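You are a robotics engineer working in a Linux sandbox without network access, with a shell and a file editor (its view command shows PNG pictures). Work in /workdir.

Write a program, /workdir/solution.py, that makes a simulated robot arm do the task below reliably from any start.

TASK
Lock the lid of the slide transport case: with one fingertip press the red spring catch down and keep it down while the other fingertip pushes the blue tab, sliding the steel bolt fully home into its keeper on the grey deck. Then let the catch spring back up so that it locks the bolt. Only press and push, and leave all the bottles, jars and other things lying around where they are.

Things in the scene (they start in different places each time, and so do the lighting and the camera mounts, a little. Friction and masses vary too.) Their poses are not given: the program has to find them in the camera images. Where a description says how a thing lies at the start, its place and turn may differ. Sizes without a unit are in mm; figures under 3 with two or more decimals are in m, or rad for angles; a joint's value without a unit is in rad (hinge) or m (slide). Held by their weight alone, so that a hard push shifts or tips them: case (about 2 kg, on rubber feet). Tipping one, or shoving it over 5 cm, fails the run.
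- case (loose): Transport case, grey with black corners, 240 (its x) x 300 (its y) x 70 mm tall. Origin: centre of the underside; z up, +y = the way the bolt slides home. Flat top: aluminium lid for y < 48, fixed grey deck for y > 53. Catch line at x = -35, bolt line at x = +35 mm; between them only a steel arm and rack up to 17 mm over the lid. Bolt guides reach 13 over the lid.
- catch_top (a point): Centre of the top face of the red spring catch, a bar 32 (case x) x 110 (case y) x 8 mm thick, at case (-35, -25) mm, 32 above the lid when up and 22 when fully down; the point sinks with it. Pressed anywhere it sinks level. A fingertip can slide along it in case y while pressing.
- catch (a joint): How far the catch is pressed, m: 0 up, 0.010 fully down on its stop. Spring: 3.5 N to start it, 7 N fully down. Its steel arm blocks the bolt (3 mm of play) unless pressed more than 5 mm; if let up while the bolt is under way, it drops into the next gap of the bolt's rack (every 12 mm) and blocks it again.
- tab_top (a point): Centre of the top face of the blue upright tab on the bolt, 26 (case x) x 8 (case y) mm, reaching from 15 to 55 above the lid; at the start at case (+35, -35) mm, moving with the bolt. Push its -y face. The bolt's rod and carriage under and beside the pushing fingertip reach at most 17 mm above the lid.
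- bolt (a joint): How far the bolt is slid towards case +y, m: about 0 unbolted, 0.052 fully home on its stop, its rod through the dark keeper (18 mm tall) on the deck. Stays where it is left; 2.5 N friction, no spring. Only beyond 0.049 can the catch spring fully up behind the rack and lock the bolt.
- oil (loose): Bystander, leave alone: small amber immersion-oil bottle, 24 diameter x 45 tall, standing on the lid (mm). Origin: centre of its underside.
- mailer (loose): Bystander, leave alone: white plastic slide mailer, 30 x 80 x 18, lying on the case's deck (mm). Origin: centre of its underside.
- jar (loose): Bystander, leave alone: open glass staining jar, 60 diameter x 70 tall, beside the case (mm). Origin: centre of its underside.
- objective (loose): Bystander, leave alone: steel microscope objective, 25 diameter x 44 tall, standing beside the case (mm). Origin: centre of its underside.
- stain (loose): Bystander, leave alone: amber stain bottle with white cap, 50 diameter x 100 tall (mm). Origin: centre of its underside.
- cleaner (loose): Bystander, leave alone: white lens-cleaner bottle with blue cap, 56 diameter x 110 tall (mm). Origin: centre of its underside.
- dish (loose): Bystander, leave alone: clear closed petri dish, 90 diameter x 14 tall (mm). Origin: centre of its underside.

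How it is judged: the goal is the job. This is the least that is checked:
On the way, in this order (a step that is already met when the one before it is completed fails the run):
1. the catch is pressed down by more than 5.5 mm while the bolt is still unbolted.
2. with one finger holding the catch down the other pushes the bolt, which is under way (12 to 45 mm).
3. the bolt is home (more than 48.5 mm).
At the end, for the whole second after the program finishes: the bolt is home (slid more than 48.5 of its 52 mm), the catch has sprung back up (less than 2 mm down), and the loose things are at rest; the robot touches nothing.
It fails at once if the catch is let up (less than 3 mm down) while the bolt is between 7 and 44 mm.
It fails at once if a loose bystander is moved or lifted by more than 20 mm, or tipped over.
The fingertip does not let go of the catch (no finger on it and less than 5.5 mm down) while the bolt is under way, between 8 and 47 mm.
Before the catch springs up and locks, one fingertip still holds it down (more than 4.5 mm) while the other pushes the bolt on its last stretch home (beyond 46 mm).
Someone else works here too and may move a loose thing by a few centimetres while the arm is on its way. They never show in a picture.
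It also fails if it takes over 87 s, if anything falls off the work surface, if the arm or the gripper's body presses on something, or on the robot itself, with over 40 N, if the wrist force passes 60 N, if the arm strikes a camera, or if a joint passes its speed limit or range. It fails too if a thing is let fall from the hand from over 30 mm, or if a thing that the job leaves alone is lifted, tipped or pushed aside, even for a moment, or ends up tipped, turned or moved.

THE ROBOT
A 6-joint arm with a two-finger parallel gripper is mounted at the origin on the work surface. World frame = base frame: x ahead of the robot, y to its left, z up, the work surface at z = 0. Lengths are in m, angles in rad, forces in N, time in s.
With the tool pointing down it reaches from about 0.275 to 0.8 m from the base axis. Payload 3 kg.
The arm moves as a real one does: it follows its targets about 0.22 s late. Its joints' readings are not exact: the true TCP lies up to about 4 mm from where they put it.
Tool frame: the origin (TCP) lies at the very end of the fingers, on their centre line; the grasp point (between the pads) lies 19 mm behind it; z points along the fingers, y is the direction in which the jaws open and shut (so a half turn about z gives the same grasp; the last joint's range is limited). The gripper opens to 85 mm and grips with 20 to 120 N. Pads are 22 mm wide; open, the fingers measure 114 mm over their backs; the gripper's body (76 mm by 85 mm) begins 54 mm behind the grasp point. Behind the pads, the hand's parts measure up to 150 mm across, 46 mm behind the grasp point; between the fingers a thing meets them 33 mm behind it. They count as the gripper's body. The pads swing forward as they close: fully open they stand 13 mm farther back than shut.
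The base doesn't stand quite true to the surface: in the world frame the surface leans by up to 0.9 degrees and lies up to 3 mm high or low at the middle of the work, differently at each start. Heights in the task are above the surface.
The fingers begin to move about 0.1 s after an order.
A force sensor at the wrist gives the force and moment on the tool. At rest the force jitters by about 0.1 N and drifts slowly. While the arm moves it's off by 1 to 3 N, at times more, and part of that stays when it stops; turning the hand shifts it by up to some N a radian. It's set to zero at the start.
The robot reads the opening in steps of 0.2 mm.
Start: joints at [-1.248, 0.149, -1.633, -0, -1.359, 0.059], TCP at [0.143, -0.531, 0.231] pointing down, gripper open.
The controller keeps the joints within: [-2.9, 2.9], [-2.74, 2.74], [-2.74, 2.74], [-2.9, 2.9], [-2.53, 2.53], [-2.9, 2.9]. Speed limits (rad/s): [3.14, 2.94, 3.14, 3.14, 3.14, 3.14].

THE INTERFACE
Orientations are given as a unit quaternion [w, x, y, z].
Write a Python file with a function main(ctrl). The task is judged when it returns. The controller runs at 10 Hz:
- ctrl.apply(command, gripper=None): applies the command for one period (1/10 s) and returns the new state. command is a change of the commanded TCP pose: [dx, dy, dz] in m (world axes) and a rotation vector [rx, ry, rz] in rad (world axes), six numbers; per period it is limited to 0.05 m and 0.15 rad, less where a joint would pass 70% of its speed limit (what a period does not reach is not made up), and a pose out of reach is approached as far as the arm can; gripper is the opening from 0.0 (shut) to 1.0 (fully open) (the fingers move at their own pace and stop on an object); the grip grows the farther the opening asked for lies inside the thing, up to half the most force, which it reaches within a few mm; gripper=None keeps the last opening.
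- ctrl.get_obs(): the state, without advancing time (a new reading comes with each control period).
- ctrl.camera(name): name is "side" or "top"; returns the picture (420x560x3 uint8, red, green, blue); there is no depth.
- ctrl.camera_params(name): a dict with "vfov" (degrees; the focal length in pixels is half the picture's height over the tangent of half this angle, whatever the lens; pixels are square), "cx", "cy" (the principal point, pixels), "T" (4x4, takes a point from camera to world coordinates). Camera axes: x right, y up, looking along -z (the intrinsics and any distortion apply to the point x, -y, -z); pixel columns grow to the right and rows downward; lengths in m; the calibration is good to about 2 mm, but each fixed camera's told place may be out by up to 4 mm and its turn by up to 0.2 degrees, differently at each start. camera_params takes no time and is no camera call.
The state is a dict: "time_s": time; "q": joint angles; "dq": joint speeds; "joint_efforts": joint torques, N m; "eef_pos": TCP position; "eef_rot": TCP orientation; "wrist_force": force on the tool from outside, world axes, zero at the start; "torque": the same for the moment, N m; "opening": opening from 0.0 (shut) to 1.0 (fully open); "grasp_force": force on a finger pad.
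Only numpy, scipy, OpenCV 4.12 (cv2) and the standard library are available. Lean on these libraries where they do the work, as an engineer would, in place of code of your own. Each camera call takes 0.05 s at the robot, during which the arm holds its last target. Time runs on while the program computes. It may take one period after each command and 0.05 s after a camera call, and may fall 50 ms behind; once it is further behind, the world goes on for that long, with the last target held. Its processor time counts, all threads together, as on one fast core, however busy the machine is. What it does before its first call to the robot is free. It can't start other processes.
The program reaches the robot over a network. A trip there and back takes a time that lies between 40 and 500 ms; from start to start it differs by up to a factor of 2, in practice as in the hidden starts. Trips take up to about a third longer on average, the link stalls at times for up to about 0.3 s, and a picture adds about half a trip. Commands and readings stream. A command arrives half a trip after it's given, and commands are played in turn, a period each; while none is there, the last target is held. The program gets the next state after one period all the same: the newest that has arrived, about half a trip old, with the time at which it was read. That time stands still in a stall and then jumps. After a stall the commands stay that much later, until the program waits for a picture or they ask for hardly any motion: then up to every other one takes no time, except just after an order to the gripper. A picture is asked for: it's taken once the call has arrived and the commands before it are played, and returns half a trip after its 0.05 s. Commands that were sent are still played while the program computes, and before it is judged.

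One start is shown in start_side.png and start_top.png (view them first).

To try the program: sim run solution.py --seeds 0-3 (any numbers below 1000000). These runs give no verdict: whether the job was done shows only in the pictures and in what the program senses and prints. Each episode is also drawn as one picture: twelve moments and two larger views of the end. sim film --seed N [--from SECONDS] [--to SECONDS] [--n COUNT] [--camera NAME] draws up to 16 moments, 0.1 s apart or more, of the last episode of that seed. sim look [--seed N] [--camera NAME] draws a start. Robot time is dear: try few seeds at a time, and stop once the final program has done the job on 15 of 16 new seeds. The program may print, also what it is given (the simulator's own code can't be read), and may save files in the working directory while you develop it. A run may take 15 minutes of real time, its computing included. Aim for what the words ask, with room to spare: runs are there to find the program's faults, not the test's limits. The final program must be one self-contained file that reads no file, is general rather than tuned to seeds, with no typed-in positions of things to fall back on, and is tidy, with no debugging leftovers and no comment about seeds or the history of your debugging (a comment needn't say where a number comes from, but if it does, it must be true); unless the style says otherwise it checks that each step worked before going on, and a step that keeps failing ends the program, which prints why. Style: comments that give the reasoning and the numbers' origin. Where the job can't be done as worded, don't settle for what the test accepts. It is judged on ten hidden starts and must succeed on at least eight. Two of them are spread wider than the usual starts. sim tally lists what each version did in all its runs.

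View /workdir/start_side.png

View /workdir/start_top.png

```bash
cd /workdir; ls -la; sim --help; nproc; python3 -V
```

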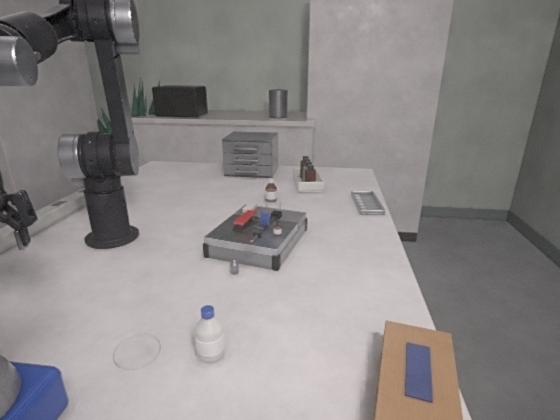

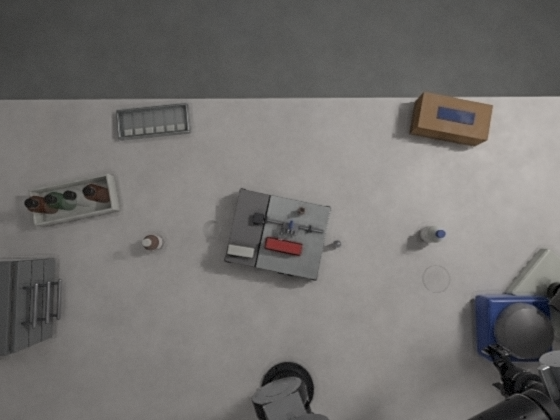

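```text
total 540
drwxr-xr-x  3 agent agent   4096 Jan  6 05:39 .
drwxr-xr-x 23 root  root    4096 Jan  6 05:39 ..
drwxr-xr-x  2 agent agent   4096 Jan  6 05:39 pics
-rw-r--r--  1 agent agent 267271 Jan  1  1970 start_side.png
-rw-r--r--  1 agent agent 269663 Jan  1  1970 start_top.png
usage: sim [-h] {run,look,film,tally} ...

positional arguments:
  {run,look,film,tally}

options:
  -h, --help            show this help message and exit
4
Python 3.13.15
```

```bash
cd /workdir; for c in run look film tally; do sim $c --help; done; ls pics; python3 -c "
import cv2
a=cv2.imread('start_top.png')[170:300,200:360];b=cv2.imread('start_side.png')[170:300,180:340]
import numpy as np
cv2.imwrite('z.png',cv2.resize(np.hstack([a,b]),None,fx=5,fy=5,interpolation=cv2.INTER_CUBIC))"; pip list 2>/dev/null
```

View /workdir/z.png

```text
usage: sim run [-h] [--seeds SEEDS] [--film] program

positional arguments:
  program

options:
  -h, --help     show this help message and exit
  --seeds SEEDS
  --film
usage: sim look [-h] [--seed SEED] [--camera CAMERA]

options:
  -h, --help       show this help message and exit
  --seed SEED
  --camera CAMERA
usage: sim film [-h] [--seed SEED] [--from START] [--to STOP] [--n N]
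                [--camera CAMERA]

options:
  -h, --help       show this help message and exit
  --seed SEED
  --from START
  --to STOP
  --n N
  --camera CAMERA
usage: sim tally [-h] [program]

positional arguments:
  program

options:
  -h, --help  show this help message and exit
```

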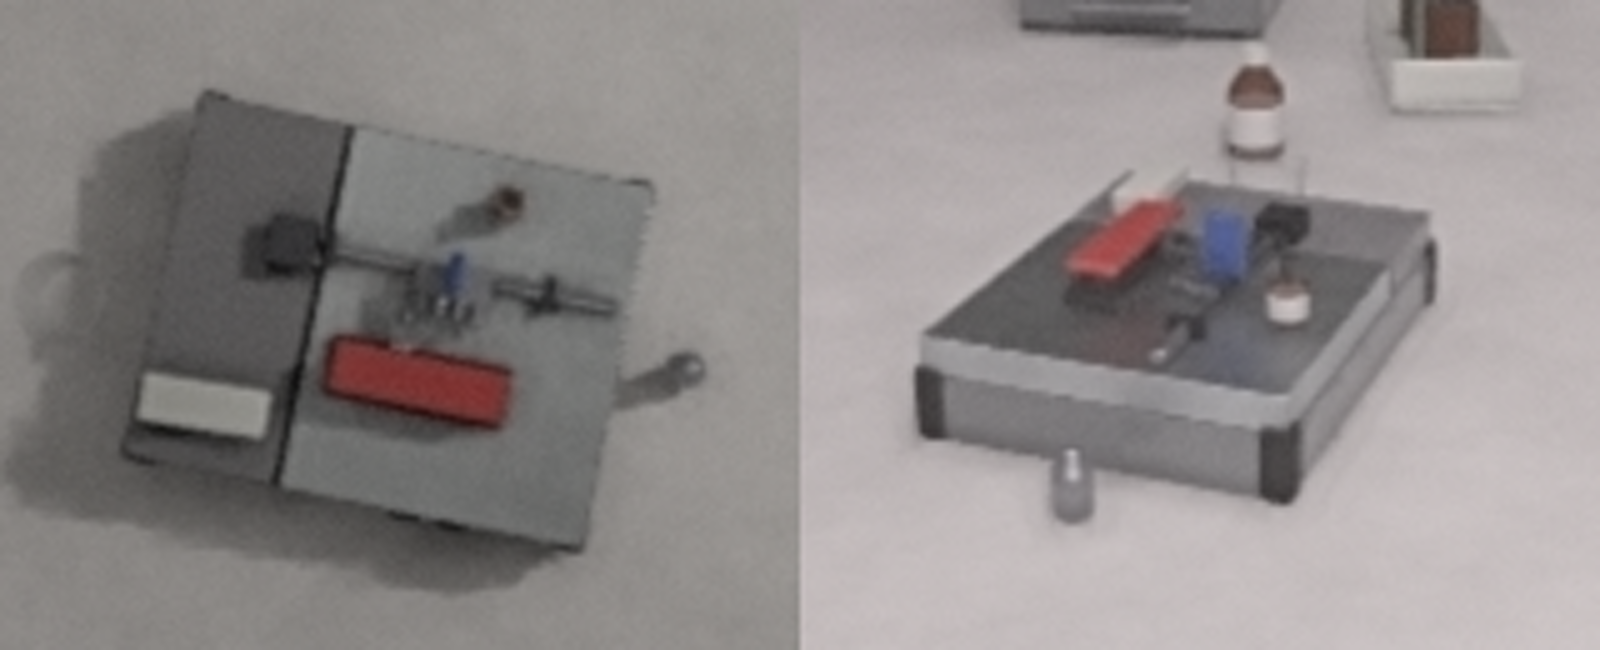

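```bash
cd /workdir; mkdir -p data; cat > probe.py <<'E'
import numpy as np, cv2, pickle, time
def main(ctrl):
    o=ctrl.get_obs(); print(o)
    d={}
    for n in ("top","side"):
        p=ctrl.camera_params(n); print(n,p)
        d[n]=(ctrl.camera(n),p); print(ctrl.get_obs()['time_s'])
    pickle.dump(d,open('data/p_%d.pkl'%(abs(d['top'][1]['T'][0][3])*1e6),'wb'))
E
sim run probe.py --seeds 0-1; for s in 2 3; do sim look --seed $s; done; ls pics data
```

```text
seed 0: ran (2.6 s)
  peaks (forces smoothed over 0.04 s; joint_speed as a share of its limit): {'wrist_N': 0.02, 'joint_speed': 0.0}
  printed:
    {'time_s': 0.0, 'q': array([-1.24811284e+00,  1.49594486e-01, -1.63351459e+00,  8.60903409e-05,
           -1.35950284e+00,  5.88573496e-02]), 'dq': array([ 0.00120447, -0.00057301, -0.00277298, -0.00118141, -0.0011089 ,
            0.00020137]), 'joint_efforts': array([-6.59838289e-02, -3.43646664e+01,  2.02196900e+01, -7.22454501e-01,
            1.10824213e-02,  1.19958695e-02]), 'eef_pos': array([ 0.14337103, -0.53074047,  0.23077059]), 'eef_rot': array([-3.20355850e-04,  7.93964230e-01, -6.07964259e-01, -3.98581949e-04]), 'wrist_force': array([0., 0., 0.]), 'torque': array([-6.11647058e-05, -8.60606952e-04,  5.20590095e-04]), 'grasp_force': 0.0, 'opening': 0.9997189695550351}
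    top {'vfov': 58.957217232851434, 'cx': 280.8066904015144, 'cy': 213.2871005578314, 'T': array([[-0.00592411,  0.99514828, -0.09820796,  0.46441074],
           [-0.99996373, -0.00649636, -0.00550818,  0.00637632],
           [-0.00611945,  0.09817177,  0.99515067,  1.23570894],
           [ 0.        ,  0.        ,  0.        ,  1.        ]])}
    0.425
    side {'vfov': 60.42033076636184, 'cx': 282.2562289643264, 'cy': 211.65921791708155, 'T': array([[ 0.99185264, -0.05589803,  0.11447165,  0.71061931],
           [ 0.12687361,  0.35258305, -0.92713984, -1.04246019],
           [ 0.01146453,  0.93410952,  0.35680242,  0.50914282],
           [ 0.        ,  0.        ,  0.        ,  1.        ]])}
    1.1083
seed 1: ran (2.59 s)
  peaks (forces smoothed over 0.04 s; joint_speed as a share of its limit): {'wrist_N': 0.02, 'joint_speed': 0.0}
  printed:
    {'time_s': 0.0, 'q': array([-1.24810908e+00,  1.49615387e-01, -1.63354131e+00,  6.25702303e-05,
           -1.35949560e+00,  5.89098369e-02]), 'dq': array([-0.00058068,  0.0003264 , -0.00153462, -0.00021637,  0.00116209,
            0.00123631]), 'joint_efforts': array([ 3.30179709e-01, -3.45851258e+01,  2.54073439e+01, -6.85977503e-01,
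            3.31621600e-02,  2.78478886e-02]), 'eef_pos': array([ 0.14336295, -0.53073288,  0.23074711]), 'eef_rot': array([-3.22128399e-04,  7.93950913e-01, -6.07981634e-01, -4.21753375e-04]), 'wrist_force': array([0., 0., 0.]), 'torque': array([0.00997492, 0.00664957, 0.00375866]), 'grasp_force': 0.0, 'opening': 0.9997189695550351}
    top {'vfov': 58.957217232851434, 'cx': 280.8066904015144, 'cy': 213.2871005578314, 'T': array([[-2.01691037e-02,  9.95234331e-01, -9.54035353e-02,
             4.64670250e-01],
           [-9.99796468e-01, -2.01228004e-02,  1.44750232e-03,
             2.75444933e-02],
           [-4.79182301e-04,  9.54133124e-02,  9.95437627e-01,
             1.25703625e+00],
           [ 0.00000000e+00,  0.00000000e+00,  0.00000000e+00,
             1.00000000e+00]])}
    0.4583
    side {'vfov': 60.42033076636184, 'cx': 282.2562289643264, 'cy': 211.65921791708155, 'T': array([[ 0.99264606, -0.00853706,  0.12075147,  0.71657279],
           [ 0.11497152,  0.3786792 , -0.9183592 , -1.02319986],
           [-0.03788598,  0.92548862,  0.37687593,  0.52851984],
           [ 0.        ,  0.        ,  0.        ,  1.        ]])}
    1.0333
2 run
picture: /workdir/pics/look_1.png
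picture: /workdir/pics/look_2.png
data:
p_464410.pkl
p_464670.pkl

pics:
look_1.png
look_2.png
```

View /workdir/pics/look_1.png

```bash
cd /workdir; for s in $(seq 0 23); do for c in top side; do f=$(sim look --seed $s --camera $c | sed 's/picture: //'); mv $f data/l_${s}_$c.png; done; done; python3 -c "
import cv2;print(cv2.imread('data/l_0_top.png').shape)"
```

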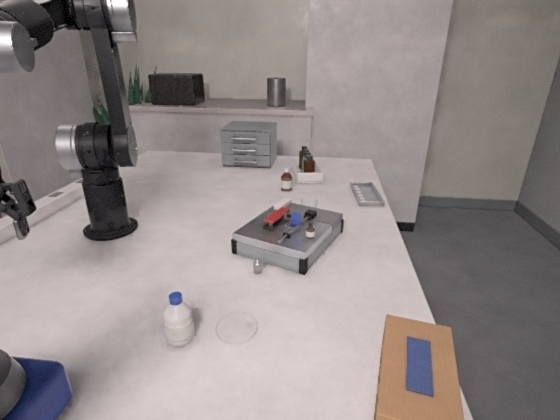

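```text
(420, 560, 3)
```

```bash
cd /workdir; python3 -c "
import cv2,numpy as np
for c,(r0,r1,c0,c1) in dict(top=(140,320,170,410),side=(150,330,170,410)).items():
  im=[cv2.resize(cv2.imread(f'data/l_{s}_{c}.png')[r0:r1,c0:c1],None,fx=1.4,fy=1.4) for s in range(24)]
  cv2.imwrite(f'm_{c}.png',np.vstack([np.hstack(im[i*6:i*6+6]) for i in range(4)]))"
```

View /workdir/m_top.png

View /workdir/m_side.png

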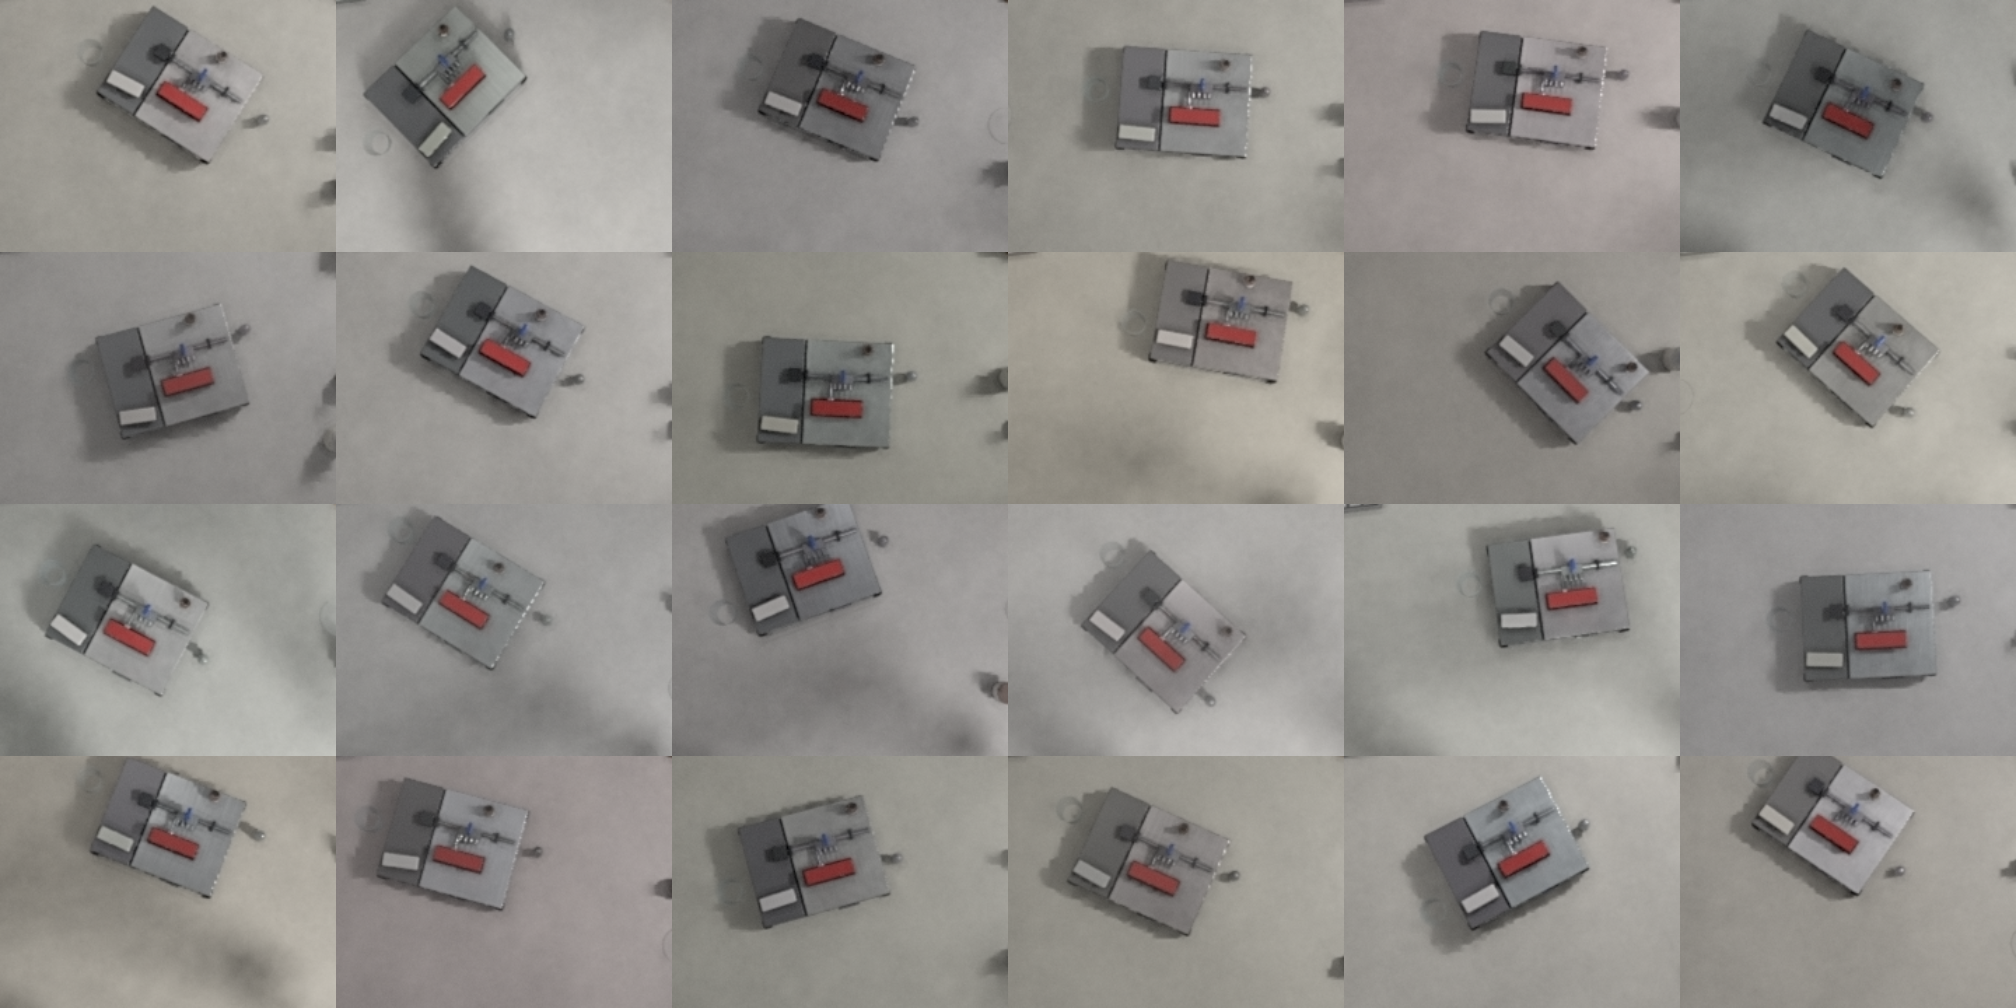

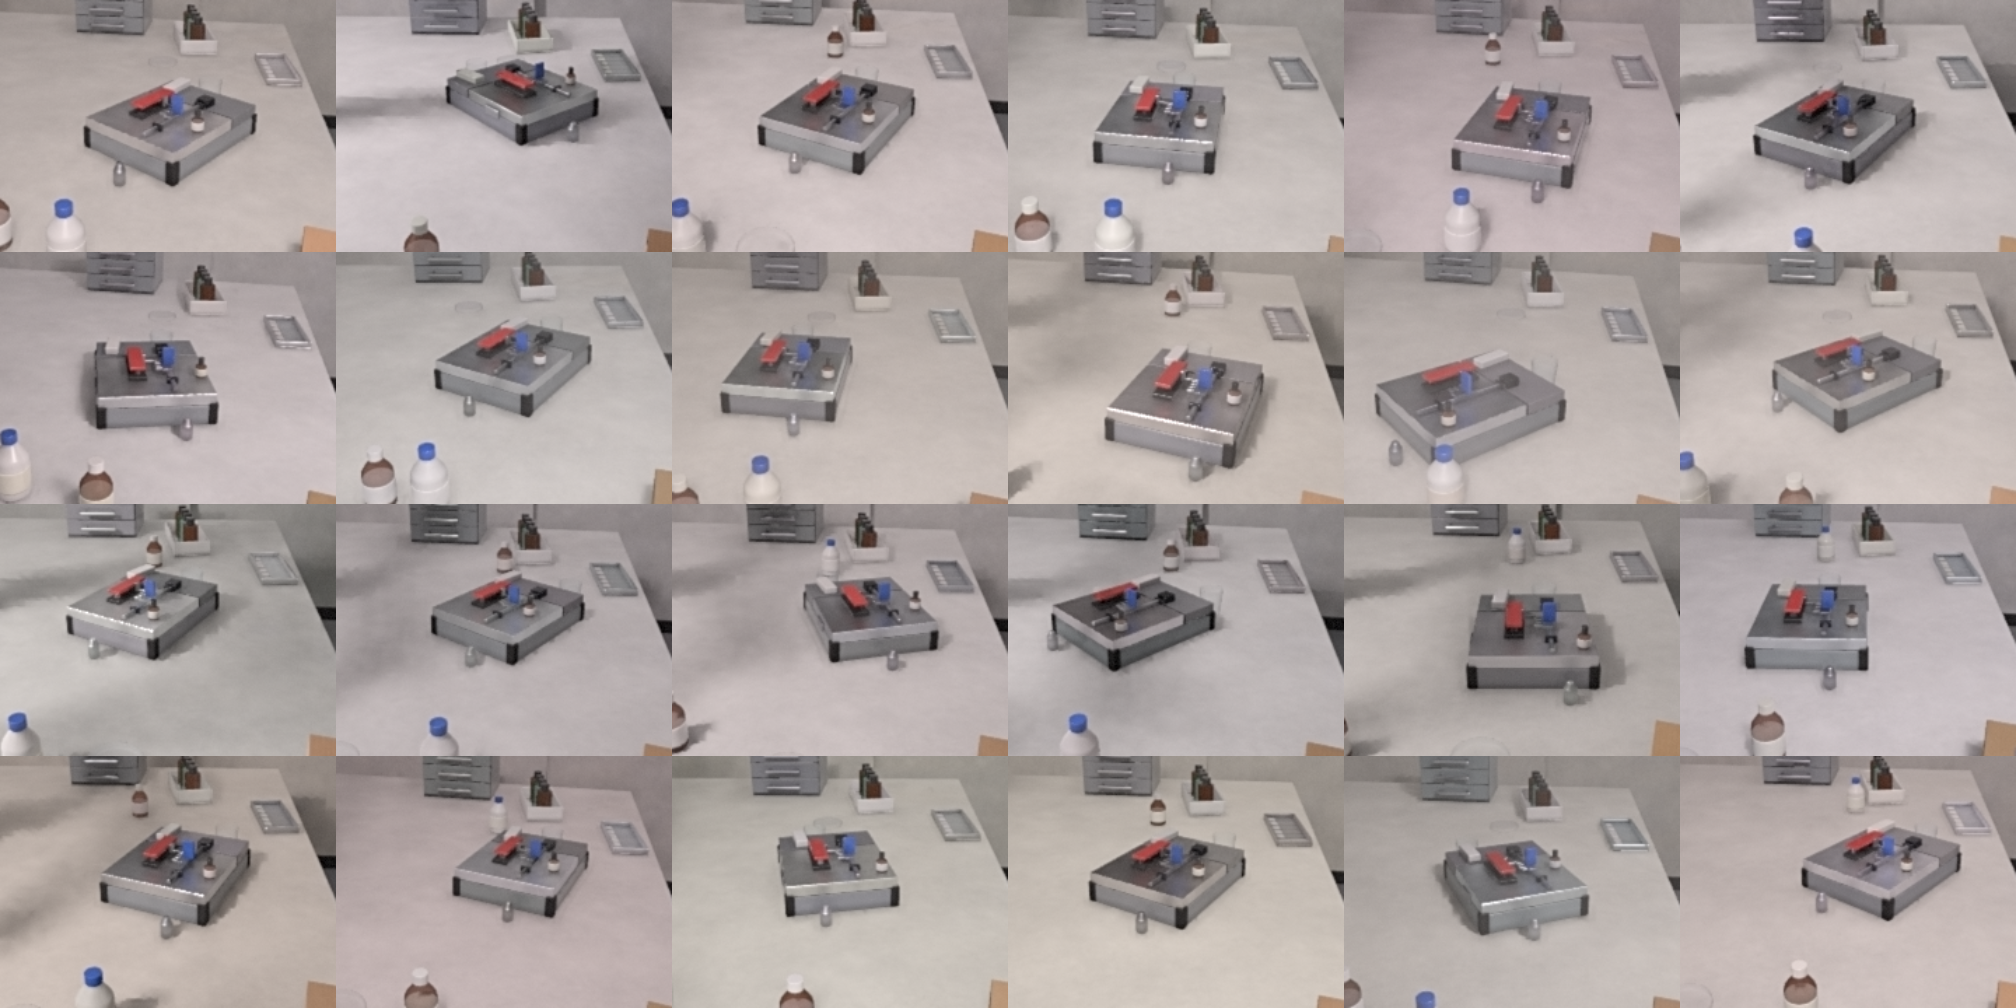

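```bash
cd /workdir; cat > vis.py <<'E'
import itertools
import cv2, numpy as np
from scipy.optimize import least_squares
from scipy.special import expit
LID=0.070
CORNERS=np.array(list(itertools.product((-.5,.5),(-.5,.5),(-1.,0.))))
CATCH_TOP=np.array([-.035,-.025,LID+.032]); CATCH_SIZE=np.array([.032,.110,.008])
TAB_TOP=np.array([.035,-.035,LID+.055]); TAB_SIZE=np.array([.026,.008,.040])
def rot_z(a):
    c,s=np.cos(a),np.sin(a); return np.array([[c,-s,0],[s,c,0],[0,0,1.]])
def to_world(pose,p): return p@rot_z(pose[2]).T+[pose[0],pose[1],0]
class View:
    def __init__(s,img,par):
        s.T=np.asarray(par['T'],float); s.c=np.array([par['cx'],par['cy']])
        s.f=img.shape[0]/2/np.tan(np.radians(par['vfov'])/2)
        r,g,b=np.moveaxis(img.astype(np.float32),2,0)
        n=(r+g+b)/3+20
        s.red=(r-np.maximum(g,b))/n; s.blue=(b-np.maximum(r,g))/n
    def project(s,p):
        q=(p-s.T[:3,3])@s.T[:3,:3]
        return s.c+s.f*q[...,:2]*[1,-1]/-q[...,2:]
    def on_plane(s,px,z):
        u=(np.atleast_2d(px)-s.c)/s.f
        d=np.c_[u[:,0],-u[:,1],-np.ones(len(u))]@s.T[:3,:3].T
        return s.T[:3,3]+d*((z-s.T[2,3])/d[:,2:])
def blobs(m,amin):
    n,l,st,_=cv2.connectedComponentsWithStats(m.astype(np.uint8))
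    return [np.argwhere(l==i)[:,::-1].astype(float) for i in range(1,n) if st[i,4]>=amin]
E
python3 -c "
import cv2,numpy as np,pickle
from vis import *
d=pickle.load(open('data/p_464410.pkl','rb'))
for c in ('top','side'):
  rows=[]
  for s in range(24):
    im=cv2.imread(f'data/l_{s}_{c}.png')[...,::-1]; v=View(im,d[c][1])
    sub=v.red[140:300,200:380]; y,x=np.argwhere(sub>.5).mean(0).astype(int)+[140,200]
    sl=np.s_[y-35:y+25,x-30:x+50]
    print(c,s,np.sort(v.red[sl].ravel())[-60].round(2),np.sort(v.blue[sl].ravel())[[-1,-15]].round(2))
    o=np.dstack([v.blue[sl]*1.5,v.red[sl]*0,v.red[sl]]).clip(0,1)*255
    rows.append(cv2.resize(np.hstack([im[sl][...,::-1],o.astype(np.uint8)]),None,fx=4,fy=4,interpolation=0))
  cv2.imwrite(f'm_{c}.png',np.vstack([np.hstack(rows[i*3:i*3+3]) for i in range(4)]))
"
```

View /workdir/m_top.png

View /workdir/m_side.png

```text
top 0 0.81 [0.23 0.18]
top 1 0.78 [0.25 0.18]
top 2 0.79 [0.25 0.18]
top 3 0.75 [0.23 0.16]
top 4 0.77 [0.23 0.16]
top 5 0.78 [0.27 0.23]
top 6 0.64 [0.2  0.14]
top 7 0.82 [0.3  0.22]
top 8 0.83 [0.24 0.16]
top 9 0.77 [0.22 0.16]
top 10 0.65 [0.27 0.2 ]
top 11 0.74 [0.25 0.18]
top 12 0.78 [0.27 0.19]
top 13 0.7 [0.23 0.16]
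top 14 0.83 [0.31 0.24]
top 15 0.6 [0.22 0.16]
top 16 0.76 [0.29 0.23]
top 17 0.69 [0.22 0.16]
top 18 0.7 [0.3  0.23]
top 19 0.63 [0.22 0.16]
top 20 0.78 [0.29 0.19]
top 21 0.61 [0.17 0.13]
top 22 0.79 [0.28 0.22]
top 23 0.76 [0.28 0.21]
side 0 0.73 [0.49 0.47]
side 1 0.63 [0.47 0.42]
side 2 0.73 [0.52 0.49]
side 3 0.7 [0.54 0.49]
side 4 0.67 [0.47 0.43]
side 5 0.65 [0.5  0.46]
side 6 0.78 [0.54 0.5 ]
side 7 0.61 [0.45 0.43]
side 8 0.61 [0.4  0.38]
side 9 0.64 [0.44 0.42]
side 10 0.53 [0.34 0.31]
side 11 0.48 [0.43 0.39]
side 12 0.57 [0.44 0.42]
side 13 0.6 [0.45 0.42]
side 14 0.69 [0.51 0.47]
side 15 0.59 [0.51 0.46]
side 16 0.74 [0.55 0.52]
side 17 0.79 [0.56 0.5 ]
side 18 0.65 [0.58 0.55]
side 19 0.6 [0.47 0.44]
side 20 0.69 [0.53 0.48]
side 21 0.7 [0.44 0.41]
side 22 0.52 [0.41 0.39]
side 23 0.7 [0.51 0.47]
```

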